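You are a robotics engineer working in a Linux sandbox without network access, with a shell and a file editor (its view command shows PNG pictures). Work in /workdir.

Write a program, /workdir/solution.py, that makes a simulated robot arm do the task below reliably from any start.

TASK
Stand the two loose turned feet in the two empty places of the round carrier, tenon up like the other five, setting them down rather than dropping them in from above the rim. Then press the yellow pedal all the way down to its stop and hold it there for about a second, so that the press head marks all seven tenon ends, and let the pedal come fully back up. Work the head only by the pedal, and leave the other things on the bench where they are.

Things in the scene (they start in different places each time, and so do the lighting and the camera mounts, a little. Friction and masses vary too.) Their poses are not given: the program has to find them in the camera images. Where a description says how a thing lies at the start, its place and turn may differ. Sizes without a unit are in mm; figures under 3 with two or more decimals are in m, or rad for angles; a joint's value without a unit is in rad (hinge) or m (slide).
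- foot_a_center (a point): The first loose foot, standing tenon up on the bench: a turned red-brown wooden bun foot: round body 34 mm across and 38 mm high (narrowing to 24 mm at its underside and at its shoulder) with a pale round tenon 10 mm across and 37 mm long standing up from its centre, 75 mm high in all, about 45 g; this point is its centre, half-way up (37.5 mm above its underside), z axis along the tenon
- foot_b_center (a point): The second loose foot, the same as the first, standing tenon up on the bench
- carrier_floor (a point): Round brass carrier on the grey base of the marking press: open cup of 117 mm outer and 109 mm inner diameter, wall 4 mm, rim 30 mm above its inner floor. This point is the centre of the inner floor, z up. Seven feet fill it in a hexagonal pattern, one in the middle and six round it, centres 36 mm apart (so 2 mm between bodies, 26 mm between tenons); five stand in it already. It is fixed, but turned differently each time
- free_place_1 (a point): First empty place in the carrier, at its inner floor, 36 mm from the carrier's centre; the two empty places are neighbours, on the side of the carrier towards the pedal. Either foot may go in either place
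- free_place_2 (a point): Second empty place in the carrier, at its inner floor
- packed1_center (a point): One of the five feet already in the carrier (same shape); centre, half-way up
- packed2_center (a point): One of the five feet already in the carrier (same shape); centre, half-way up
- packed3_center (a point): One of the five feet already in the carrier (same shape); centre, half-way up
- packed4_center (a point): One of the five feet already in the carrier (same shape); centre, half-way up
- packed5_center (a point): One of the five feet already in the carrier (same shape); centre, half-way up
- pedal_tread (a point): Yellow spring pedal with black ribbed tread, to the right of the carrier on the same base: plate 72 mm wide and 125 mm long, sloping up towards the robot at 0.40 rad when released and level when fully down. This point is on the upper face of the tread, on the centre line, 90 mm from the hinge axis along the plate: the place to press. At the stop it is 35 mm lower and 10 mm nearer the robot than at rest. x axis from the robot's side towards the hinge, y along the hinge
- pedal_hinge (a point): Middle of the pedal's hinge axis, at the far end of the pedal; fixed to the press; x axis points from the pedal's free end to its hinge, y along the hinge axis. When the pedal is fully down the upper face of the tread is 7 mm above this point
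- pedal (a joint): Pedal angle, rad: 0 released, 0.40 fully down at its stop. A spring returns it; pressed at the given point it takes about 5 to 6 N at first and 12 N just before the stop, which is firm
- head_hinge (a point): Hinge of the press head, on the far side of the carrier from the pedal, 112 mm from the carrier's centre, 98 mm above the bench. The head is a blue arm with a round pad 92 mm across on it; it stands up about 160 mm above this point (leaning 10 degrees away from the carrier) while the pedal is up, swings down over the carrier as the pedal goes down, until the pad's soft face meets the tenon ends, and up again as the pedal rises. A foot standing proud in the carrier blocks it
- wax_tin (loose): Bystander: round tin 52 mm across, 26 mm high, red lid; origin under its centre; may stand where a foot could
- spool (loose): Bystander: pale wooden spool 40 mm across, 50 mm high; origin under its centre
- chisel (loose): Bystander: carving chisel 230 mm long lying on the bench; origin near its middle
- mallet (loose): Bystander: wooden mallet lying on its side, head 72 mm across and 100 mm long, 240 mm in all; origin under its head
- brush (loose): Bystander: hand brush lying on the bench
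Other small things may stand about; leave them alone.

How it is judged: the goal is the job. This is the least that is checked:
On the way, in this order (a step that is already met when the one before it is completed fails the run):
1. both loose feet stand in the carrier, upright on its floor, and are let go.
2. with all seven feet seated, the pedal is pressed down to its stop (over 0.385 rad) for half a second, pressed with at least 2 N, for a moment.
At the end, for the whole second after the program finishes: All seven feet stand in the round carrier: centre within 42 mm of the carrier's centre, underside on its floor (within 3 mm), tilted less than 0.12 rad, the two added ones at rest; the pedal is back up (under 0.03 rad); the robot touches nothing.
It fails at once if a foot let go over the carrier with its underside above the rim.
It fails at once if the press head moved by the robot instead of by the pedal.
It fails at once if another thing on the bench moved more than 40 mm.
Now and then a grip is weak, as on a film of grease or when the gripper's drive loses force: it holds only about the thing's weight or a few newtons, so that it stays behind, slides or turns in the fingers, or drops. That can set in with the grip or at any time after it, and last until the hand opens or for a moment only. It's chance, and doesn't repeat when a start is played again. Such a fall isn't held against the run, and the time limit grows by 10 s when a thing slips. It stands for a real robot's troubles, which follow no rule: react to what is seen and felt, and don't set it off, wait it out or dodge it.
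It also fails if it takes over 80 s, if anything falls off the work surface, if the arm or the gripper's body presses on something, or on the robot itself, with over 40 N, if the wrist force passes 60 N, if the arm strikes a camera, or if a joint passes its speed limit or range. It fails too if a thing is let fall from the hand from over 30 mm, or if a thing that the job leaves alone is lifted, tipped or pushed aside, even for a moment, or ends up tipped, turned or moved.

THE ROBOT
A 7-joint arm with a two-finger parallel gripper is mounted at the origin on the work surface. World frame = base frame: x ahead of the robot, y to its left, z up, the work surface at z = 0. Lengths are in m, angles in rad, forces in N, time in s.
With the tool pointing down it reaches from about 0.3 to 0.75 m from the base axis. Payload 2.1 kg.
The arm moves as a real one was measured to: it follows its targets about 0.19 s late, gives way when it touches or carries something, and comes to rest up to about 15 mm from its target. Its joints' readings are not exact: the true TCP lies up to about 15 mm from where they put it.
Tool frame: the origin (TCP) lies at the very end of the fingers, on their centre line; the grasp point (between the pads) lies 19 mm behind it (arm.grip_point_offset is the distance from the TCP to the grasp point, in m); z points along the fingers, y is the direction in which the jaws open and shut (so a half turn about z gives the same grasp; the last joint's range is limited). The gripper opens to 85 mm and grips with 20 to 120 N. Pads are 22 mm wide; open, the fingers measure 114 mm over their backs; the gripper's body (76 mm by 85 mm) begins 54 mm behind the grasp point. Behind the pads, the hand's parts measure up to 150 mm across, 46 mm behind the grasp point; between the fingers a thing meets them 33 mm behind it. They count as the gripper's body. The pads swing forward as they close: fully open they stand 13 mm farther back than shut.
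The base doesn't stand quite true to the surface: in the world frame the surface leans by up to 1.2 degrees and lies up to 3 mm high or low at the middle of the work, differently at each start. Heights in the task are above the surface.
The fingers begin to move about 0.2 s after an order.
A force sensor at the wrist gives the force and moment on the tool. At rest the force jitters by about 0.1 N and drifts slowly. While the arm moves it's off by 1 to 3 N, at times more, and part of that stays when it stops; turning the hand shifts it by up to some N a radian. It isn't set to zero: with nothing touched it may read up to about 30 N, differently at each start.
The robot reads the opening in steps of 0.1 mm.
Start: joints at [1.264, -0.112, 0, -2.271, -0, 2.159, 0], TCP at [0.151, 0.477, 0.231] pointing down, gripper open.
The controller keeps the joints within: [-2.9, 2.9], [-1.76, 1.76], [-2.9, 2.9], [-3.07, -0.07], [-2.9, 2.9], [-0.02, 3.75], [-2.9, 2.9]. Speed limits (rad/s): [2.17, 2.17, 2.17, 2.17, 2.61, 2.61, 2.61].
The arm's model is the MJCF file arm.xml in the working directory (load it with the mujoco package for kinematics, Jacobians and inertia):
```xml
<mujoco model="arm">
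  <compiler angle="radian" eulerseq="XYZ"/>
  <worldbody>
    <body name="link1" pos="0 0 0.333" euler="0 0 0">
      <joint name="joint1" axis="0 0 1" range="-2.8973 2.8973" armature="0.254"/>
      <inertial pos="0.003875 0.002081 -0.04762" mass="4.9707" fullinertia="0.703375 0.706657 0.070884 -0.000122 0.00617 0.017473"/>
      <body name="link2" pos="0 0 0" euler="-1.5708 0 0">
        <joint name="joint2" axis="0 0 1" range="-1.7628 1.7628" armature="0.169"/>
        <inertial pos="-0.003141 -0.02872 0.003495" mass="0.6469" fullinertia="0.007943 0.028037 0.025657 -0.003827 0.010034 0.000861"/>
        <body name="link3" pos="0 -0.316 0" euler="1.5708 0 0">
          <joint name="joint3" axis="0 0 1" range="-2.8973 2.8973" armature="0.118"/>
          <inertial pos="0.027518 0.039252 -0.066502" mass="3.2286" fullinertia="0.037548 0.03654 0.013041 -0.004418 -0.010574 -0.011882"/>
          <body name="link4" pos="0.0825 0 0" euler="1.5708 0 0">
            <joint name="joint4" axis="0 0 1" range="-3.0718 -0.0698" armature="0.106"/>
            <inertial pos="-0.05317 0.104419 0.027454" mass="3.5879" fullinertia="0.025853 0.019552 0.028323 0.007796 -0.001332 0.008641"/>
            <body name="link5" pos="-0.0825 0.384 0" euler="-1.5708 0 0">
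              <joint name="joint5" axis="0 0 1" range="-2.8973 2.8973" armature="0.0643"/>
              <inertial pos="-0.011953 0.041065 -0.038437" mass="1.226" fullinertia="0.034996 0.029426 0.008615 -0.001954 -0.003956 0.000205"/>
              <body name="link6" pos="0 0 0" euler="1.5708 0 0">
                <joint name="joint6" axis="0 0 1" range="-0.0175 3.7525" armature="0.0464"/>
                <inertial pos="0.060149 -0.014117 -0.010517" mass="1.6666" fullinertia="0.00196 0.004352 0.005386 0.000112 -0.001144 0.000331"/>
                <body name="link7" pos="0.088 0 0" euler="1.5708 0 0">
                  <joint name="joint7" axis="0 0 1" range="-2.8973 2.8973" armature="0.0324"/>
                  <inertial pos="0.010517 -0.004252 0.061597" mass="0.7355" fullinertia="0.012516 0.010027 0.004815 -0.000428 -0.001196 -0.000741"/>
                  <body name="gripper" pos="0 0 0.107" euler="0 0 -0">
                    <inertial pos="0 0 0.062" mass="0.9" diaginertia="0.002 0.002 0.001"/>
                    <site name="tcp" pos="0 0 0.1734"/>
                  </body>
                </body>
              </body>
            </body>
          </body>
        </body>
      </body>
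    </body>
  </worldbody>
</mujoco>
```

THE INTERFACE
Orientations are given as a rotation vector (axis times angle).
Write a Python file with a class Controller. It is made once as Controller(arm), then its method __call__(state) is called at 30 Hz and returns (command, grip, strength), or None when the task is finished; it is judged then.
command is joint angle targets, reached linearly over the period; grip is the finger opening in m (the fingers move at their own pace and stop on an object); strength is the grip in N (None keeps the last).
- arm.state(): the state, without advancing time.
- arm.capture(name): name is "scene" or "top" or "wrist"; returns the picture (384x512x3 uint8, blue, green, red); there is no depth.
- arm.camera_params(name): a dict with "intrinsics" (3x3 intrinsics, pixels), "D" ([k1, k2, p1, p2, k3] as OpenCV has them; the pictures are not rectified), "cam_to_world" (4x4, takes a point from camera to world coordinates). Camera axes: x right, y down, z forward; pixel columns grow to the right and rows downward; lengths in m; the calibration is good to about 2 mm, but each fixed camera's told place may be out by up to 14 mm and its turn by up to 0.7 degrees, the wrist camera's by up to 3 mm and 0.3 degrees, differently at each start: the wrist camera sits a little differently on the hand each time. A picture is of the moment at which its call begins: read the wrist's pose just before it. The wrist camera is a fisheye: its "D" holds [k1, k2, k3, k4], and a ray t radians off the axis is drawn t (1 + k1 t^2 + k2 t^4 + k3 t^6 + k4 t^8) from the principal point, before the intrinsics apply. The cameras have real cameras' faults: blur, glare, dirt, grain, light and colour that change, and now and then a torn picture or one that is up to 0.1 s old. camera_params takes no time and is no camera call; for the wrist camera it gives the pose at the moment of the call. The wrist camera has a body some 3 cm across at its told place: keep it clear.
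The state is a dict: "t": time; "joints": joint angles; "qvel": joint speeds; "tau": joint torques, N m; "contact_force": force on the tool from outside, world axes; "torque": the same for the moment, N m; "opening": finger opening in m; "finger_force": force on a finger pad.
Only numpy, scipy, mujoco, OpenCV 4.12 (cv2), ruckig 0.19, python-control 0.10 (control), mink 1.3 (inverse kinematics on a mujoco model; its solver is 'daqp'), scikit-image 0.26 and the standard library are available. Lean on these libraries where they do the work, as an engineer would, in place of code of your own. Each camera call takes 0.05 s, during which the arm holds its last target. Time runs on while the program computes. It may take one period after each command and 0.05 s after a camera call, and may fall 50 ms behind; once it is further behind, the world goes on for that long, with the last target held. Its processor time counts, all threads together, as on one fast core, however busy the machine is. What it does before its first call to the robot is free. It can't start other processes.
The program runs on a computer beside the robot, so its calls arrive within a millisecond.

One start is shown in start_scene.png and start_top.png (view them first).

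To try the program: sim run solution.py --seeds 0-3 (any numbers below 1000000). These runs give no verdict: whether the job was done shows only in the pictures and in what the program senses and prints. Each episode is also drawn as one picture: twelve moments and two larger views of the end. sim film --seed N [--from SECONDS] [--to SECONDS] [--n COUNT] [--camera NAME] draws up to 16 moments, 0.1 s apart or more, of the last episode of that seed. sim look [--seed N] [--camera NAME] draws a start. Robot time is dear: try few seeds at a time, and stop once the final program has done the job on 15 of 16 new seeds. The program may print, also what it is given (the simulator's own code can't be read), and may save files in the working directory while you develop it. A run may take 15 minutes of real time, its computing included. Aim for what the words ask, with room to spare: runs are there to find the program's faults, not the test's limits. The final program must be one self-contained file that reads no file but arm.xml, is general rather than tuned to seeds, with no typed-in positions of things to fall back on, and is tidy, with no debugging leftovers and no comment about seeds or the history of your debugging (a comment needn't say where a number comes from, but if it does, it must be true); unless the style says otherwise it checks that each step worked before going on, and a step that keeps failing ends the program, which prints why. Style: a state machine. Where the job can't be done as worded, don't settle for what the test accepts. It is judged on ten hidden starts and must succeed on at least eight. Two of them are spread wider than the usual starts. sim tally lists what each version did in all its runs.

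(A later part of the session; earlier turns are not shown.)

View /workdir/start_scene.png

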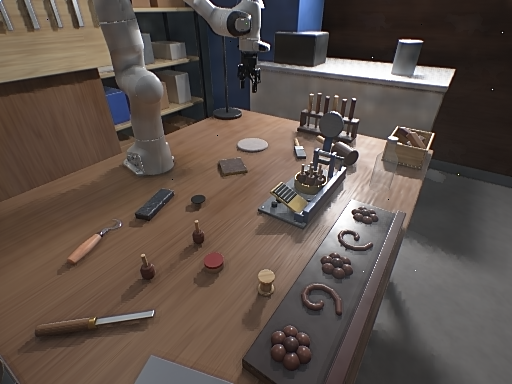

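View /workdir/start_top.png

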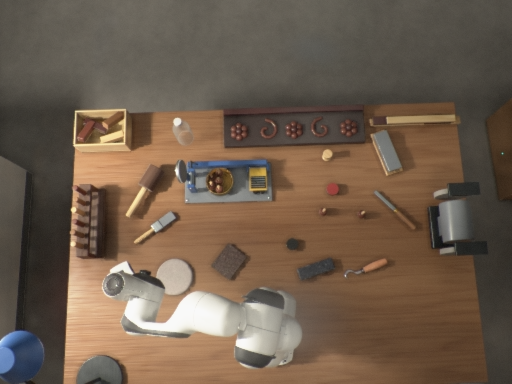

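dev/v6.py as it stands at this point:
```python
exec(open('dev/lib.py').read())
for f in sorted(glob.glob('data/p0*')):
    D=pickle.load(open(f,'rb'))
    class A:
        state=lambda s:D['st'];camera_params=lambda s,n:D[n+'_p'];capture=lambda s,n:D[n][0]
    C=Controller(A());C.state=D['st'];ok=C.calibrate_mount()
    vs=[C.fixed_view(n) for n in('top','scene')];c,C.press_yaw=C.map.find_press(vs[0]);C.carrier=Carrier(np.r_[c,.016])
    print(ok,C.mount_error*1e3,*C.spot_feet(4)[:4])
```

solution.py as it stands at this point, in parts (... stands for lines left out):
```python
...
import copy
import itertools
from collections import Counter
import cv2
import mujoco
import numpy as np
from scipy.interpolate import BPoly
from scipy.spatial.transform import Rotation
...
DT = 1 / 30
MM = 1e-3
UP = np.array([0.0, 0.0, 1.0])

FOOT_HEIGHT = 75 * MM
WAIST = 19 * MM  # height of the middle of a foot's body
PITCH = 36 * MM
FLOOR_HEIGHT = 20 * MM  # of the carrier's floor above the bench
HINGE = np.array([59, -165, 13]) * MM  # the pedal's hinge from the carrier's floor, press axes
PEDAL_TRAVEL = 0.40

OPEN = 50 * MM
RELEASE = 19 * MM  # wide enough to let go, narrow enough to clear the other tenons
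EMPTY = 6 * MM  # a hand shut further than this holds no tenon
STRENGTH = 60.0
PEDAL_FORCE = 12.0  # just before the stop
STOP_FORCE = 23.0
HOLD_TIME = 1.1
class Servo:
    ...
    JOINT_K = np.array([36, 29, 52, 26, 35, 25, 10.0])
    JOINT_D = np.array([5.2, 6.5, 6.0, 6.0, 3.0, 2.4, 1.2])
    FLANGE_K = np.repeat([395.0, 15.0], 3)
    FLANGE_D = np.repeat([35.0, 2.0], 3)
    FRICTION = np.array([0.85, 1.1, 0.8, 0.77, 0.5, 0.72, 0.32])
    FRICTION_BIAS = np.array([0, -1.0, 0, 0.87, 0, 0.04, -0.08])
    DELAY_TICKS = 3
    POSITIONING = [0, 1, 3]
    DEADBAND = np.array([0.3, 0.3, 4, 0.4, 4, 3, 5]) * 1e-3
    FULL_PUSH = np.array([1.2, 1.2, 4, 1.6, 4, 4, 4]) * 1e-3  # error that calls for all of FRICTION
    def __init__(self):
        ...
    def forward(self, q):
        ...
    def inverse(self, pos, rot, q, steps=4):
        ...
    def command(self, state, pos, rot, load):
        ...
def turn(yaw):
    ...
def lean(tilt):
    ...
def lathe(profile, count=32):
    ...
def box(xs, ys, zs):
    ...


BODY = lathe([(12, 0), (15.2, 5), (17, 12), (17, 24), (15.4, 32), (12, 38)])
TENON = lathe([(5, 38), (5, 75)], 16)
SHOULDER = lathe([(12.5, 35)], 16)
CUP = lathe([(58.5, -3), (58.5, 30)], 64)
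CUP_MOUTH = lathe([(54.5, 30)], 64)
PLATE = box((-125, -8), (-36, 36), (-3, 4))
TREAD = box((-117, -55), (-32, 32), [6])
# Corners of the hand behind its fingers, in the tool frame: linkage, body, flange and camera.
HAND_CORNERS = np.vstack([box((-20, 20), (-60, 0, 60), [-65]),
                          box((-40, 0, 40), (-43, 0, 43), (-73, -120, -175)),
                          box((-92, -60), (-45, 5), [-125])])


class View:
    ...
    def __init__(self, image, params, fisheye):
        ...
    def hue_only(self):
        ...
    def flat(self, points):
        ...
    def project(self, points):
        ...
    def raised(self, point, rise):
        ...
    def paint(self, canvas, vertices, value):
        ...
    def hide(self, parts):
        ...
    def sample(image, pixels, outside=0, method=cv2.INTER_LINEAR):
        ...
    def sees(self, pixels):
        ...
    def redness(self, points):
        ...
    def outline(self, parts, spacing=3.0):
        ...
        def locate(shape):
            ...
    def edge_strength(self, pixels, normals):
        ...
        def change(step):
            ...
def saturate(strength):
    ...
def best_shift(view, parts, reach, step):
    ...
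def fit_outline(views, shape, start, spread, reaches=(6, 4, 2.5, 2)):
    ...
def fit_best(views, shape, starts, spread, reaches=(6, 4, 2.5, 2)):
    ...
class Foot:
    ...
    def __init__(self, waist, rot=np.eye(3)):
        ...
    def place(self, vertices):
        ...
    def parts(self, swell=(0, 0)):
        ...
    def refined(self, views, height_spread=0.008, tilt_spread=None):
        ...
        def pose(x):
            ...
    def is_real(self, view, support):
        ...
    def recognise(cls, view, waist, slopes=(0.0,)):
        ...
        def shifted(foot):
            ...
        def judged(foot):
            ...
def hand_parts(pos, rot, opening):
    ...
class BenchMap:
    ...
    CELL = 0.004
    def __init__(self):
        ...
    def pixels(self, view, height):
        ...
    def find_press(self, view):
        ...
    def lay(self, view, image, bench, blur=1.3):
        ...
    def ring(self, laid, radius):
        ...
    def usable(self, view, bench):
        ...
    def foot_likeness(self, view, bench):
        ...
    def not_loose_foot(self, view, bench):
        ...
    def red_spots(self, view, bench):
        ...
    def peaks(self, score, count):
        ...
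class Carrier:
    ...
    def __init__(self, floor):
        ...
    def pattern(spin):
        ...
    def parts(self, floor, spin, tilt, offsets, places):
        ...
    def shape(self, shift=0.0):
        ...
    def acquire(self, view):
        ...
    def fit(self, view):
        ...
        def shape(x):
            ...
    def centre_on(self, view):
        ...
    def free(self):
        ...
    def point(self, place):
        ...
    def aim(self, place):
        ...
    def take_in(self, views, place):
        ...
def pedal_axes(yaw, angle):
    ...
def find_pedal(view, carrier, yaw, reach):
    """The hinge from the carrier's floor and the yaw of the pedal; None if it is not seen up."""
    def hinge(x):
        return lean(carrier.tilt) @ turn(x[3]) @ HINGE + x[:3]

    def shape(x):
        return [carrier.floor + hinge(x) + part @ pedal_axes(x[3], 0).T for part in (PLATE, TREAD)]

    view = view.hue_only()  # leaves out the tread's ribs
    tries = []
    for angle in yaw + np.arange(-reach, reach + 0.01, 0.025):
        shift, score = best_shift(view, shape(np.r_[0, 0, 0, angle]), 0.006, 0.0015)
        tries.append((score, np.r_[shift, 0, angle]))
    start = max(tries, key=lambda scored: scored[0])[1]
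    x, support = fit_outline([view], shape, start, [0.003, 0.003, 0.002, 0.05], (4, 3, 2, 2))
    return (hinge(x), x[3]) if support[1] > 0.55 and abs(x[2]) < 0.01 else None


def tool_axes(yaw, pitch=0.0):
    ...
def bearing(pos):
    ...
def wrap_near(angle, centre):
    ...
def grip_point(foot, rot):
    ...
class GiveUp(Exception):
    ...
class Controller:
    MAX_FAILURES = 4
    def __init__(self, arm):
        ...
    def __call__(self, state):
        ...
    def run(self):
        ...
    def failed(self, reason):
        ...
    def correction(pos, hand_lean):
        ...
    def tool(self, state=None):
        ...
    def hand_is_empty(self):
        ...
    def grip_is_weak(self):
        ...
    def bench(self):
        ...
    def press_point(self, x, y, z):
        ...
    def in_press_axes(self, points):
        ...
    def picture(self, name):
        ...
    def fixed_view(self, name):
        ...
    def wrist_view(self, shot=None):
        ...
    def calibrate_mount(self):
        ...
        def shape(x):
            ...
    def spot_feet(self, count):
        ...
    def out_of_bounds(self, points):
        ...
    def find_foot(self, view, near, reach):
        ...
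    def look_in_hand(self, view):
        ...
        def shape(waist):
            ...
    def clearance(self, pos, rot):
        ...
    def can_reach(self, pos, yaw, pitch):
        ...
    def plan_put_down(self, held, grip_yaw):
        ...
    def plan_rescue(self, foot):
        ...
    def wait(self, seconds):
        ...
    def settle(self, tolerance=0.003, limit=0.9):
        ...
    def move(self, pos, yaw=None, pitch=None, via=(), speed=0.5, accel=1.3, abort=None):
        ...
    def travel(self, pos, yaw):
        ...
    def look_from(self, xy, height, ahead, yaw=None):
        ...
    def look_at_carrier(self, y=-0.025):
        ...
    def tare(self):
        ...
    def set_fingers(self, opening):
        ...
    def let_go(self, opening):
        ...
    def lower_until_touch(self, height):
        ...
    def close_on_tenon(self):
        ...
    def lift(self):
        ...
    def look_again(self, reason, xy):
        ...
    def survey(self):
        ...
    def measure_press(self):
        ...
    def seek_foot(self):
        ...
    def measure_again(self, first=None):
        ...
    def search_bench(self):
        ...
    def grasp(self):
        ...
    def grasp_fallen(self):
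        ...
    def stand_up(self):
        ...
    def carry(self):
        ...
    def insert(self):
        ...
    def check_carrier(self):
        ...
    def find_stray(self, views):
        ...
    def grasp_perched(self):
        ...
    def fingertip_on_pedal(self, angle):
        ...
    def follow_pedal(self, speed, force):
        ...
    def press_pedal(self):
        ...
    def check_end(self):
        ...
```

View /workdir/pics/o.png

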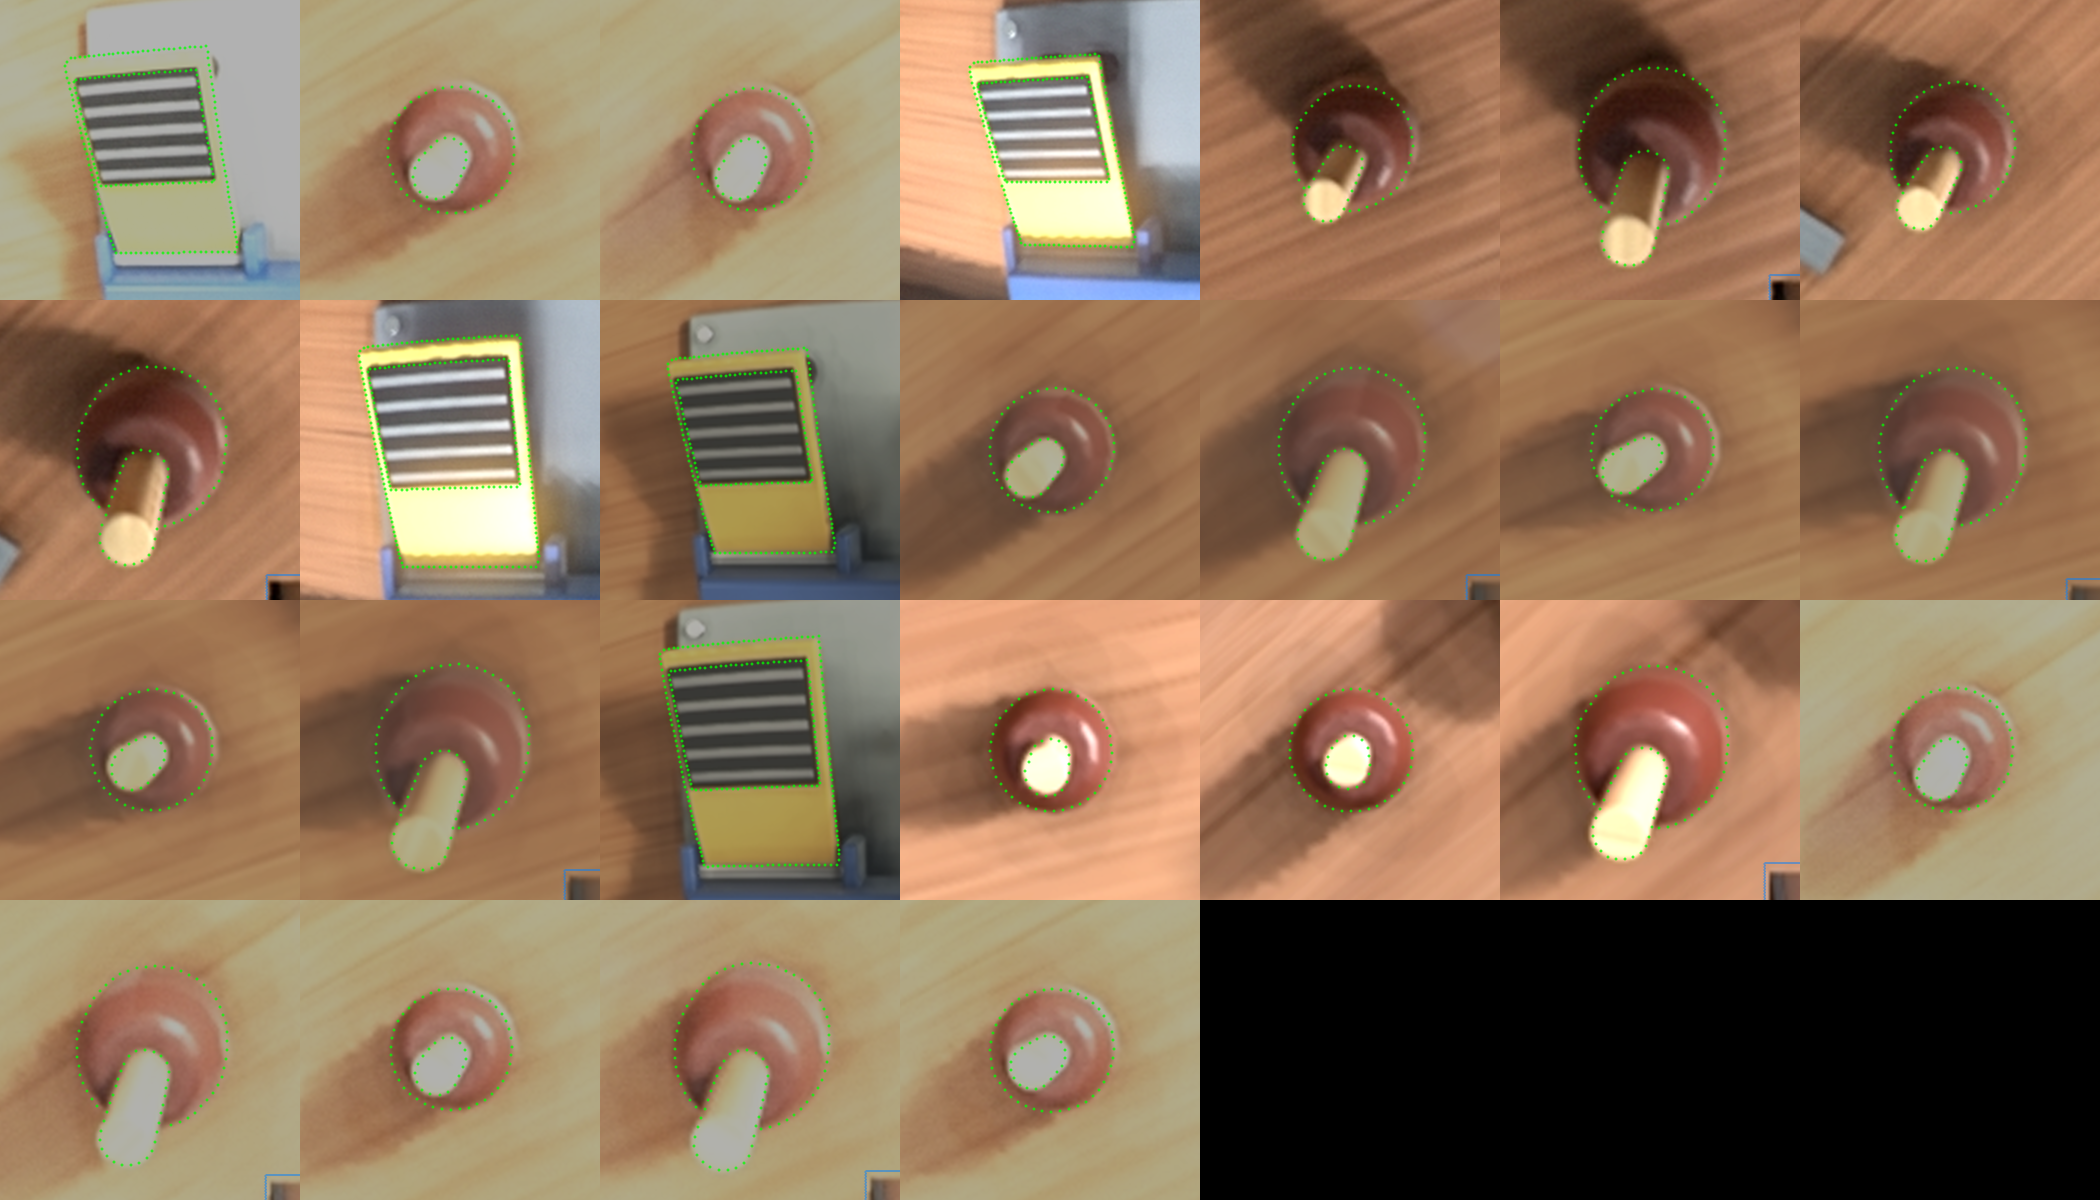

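```bash
cd /workdir; cat > dev/v10.py <<'E'
exec(open('dev/lib.py').read())
for fn in sorted(glob.glob('data/r_*')):
    D=pickle.load(open(fn,'rb'));C=Controller(None);C.mount_error=D['mount'];C.hand_lean=D['lean']
    for i,s in enumerate(D['shots']):
        if s[0]!='wrist' or i<4:continue
        v=C.wrist_view(s[1:]);p=v.tool[0];names={f['name'] for f in D['fits'] if f['shot']==i}
        if ('fit' in names or 'acquire' in names) and p[2]>.2:
            K=Carrier(D['floor']);K.acquire(v);ok=K.fit(v);v=v.hue_only()
            def sh(x):
                h=K.floor+lean(K.tilt)@turn(x[2])@np.r_[x[:2],.0115];R=pedal_axes(x[2],0)
                return [h+box((-125,-x[6]),(-x[7],x[7]),(-3,4))@R.T,h+box((-x[3],-x[4]),(-x[5],x[5]),[6])@R.T]
            x=np.r_[.061,-.166,D['yaw'],117,55,32,8,36];x[:2]+=turn(x[2])[:2,:2].T@best_shift(v,sh(x),.008,.001)[0]
            x,q=fit_outline([v],sh,x,[.005,.005,.05,3,3,2,3,2]);print(x[:2]*1e3,x[2:],q)
E
python dev/v10.py
```

```text
[  63.32 -166.47] [ -0.19 117.82  60.04  30.3    1.61  34.84] [0.75 0.98]
[  63.26 -166.36] [  0.18 117.4   58.81  31.01  10.48  36.18] [0.98 0.95]
[  62.23 -165.78] [  0.18 117.61  58.86  37.21  16.07  37.24] [0.9  0.86]
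[  61.76 -165.77] [ -0.15 117.99  59.05  30.65  10.67  36.07] [0.85 0.99]
[  60.69 -166.04] [ -0.15 118.04  59.04  30.53  10.46  36.23] [0.83 0.99]
[  60.64 -165.06] [  0.04 118.17  59.11  30.42   9.45  36.67] [0.84 1.  ]
[  62.85 -167.09] [ -0.18 117.76  59.99  30.26   1.23  34.9 ] [0.75 0.99]
```

```bash
cd /workdir; python - <<'E'
exec(open('dev/ed.py').read());e=Ed()
e.rep("[59, -165, 13]","[62, -166, 11.5]");e.rep("box((-125, -8)","box((-125, -10)");e.rep("box((-117, -55), (-32, 32)","box((-118, -59), (-30.5, 30.5)")
e.rep("[0.003, 0.003, 0.002, 0.05]","[0.003, 0.003, 0.001, 0.05]");e.rep(" and abs(x[2]) < 0.01 else"," else")
e.save()
E
sim run dev/run.py --seeds 4-7
```

```text
seed 4: ran (43.31 s, 0.89 s of it while the program computed)
  peaks (forces smoothed over 0.04 s; joint_speed as a share of its limit): {'wrist_N': 23.83, 'joint_speed': 0.64}
  printed:
    data/r_1799223894620.pk
      0.0 s  survey
      2.9 s  measure_press
      4.0 s  seek_foot
      8.2 s  grasp
     11.0 s  carry
     14.9 s  insert
               touch short -10.3 shift [0.29 0.55] held [ 2.62  0.39 50.29] open 8.3
     18.5 s  check_carrier
     19.9 s  seek_foot
     23.0 s  grasp
     25.9 s  carry
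     28.9 s  insert
               touch short -7.4 shift [1.06 0.86] held [-0.04 -0.1  50.3 ] open 8.2
     32.7 s  check_carrier
     34.3 s  press_pedal
     40.5 s  check_end
    Done: seven feet in the carrier, pedal pressed and back up.
    pedal stop err 2.5 floor [599.57 179.39  23.59] lean [1.19 0.92 0.  ] mount [ 0.69 -1.38  1.14]
seed 5: ran (43.13 s, 0.85 s of it while the program computed)
  peaks (forces smoothed over 0.04 s; joint_speed as a share of its limit): {'wrist_N': 23.8, 'joint_speed': 0.62}
  printed:
    data/r_1799223894053.pk
      0.0 s  survey
      2.9 s  measure_press
      4.0 s  seek_foot
      7.1 s  grasp
     10.1 s  carry
     13.0 s  insert
               touch short -5.8 shift [1.04 0.93] held [ 0.88 -0.15 50.53] open 8.1
     16.6 s  check_carrier
     18.0 s  seek_foot
     21.9 s  grasp
     25.1 s  carry
     28.6 s  insert
               touch short -7.4 shift [0.84 0.83] held [-0.1  -0.36 50.63] open 8.2
     32.5 s  check_carrier
     34.0 s  press_pedal
     40.3 s  check_end
    Done: seven feet in the carrier, pedal pressed and back up.
    pedal stop err 1.6 floor [596.81 244.27  26.06] lean [1.19 0.81 0.  ] mount [-1.11 -2.13  0.04]
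seed 6: ran (42.03 s, 1.14 s of it while the program computed)
  peaks (forces smoothed over 0.04 s; joint_speed as a share of its limit): {'wrist_N': 23.51, 'joint_speed': 0.63}
  printed:
    data/r_1799223894604.pk
      0.0 s  survey
      3.0 s  measure_press
      4.2 s  seek_foot
      7.8 s  grasp
     10.6 s  carry
     13.8 s  insert
               touch short -1.8 shift [1.24 0.9 ] held [-0.05 -0.08 50.7 ] open 8.0
     17.2 s  check_carrier
     18.5 s  seek_foot
     22.4 s  grasp
     25.2 s  carry
     28.8 s  insert
               touch short 0.2 shift [1.03 0.95] held [ 1.35  0.11 50.63] open 7.9
     32.0 s  check_carrier
     33.4 s  press_pedal
     39.3 s  check_end
    Done: seven feet in the carrier, pedal pressed and back up.
    pedal stop err 10.7 floor [615.9  225.86  18.24] lean [1.64 1.01 0.  ] mount [ 1.54 -2.33 -2.95]
seed 7: ran (48.1 s, 1.02 s of it while the program computed)
  peaks (forces smoothed over 0.04 s; joint_speed as a share of its limit): {'wrist_N': 24.31, 'joint_speed': 0.62}
  printed:
    data/r_1799223894367.pk
      0.0 s  survey
      3.5 s  measure_press
      4.7 s  seek_foot
      7.9 s  grasp
               touch short -7.0 shift [ 1.42 -0.62] held [ 1.89 -0.28 50.71] open 10.0
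             the grip on the foot failed
     12.9 s  seek_foot
     15.3 s  grasp
     18.2 s  carry
     21.1 s  insert
               touch short -1.8 shift [1.43 0.74] held [ 1.74 -0.32 50.59] open 8.0
     24.4 s  check_carrier
     25.6 s  seek_foot
     28.8 s  grasp
     31.8 s  carry
     34.6 s  insert
               touch short -2.3 shift [1.36 0.68] held [ 1.4  -0.31 50.62] open 8.0
     37.9 s  check_carrier
     39.2 s  press_pedal
     45.5 s  check_end
    Done: seven feet in the carrier, pedal pressed and back up.
    pedal stop err 0.7 floor [530.61 105.1   26.48] lean [1.36 0.78 0.  ] mount [ 1.53 -0.61 -1.49]
seed 4 drawn, picture: /workdir/pics/film_28_4.png
seed 5 drawn, picture: /workdir/pics/film_28_5.png
seed 6 drawn, picture: /workdir/pics/film_28_6.png
seed 7 drawn, picture: /workdir/pics/film_28_7.png
4 run
```

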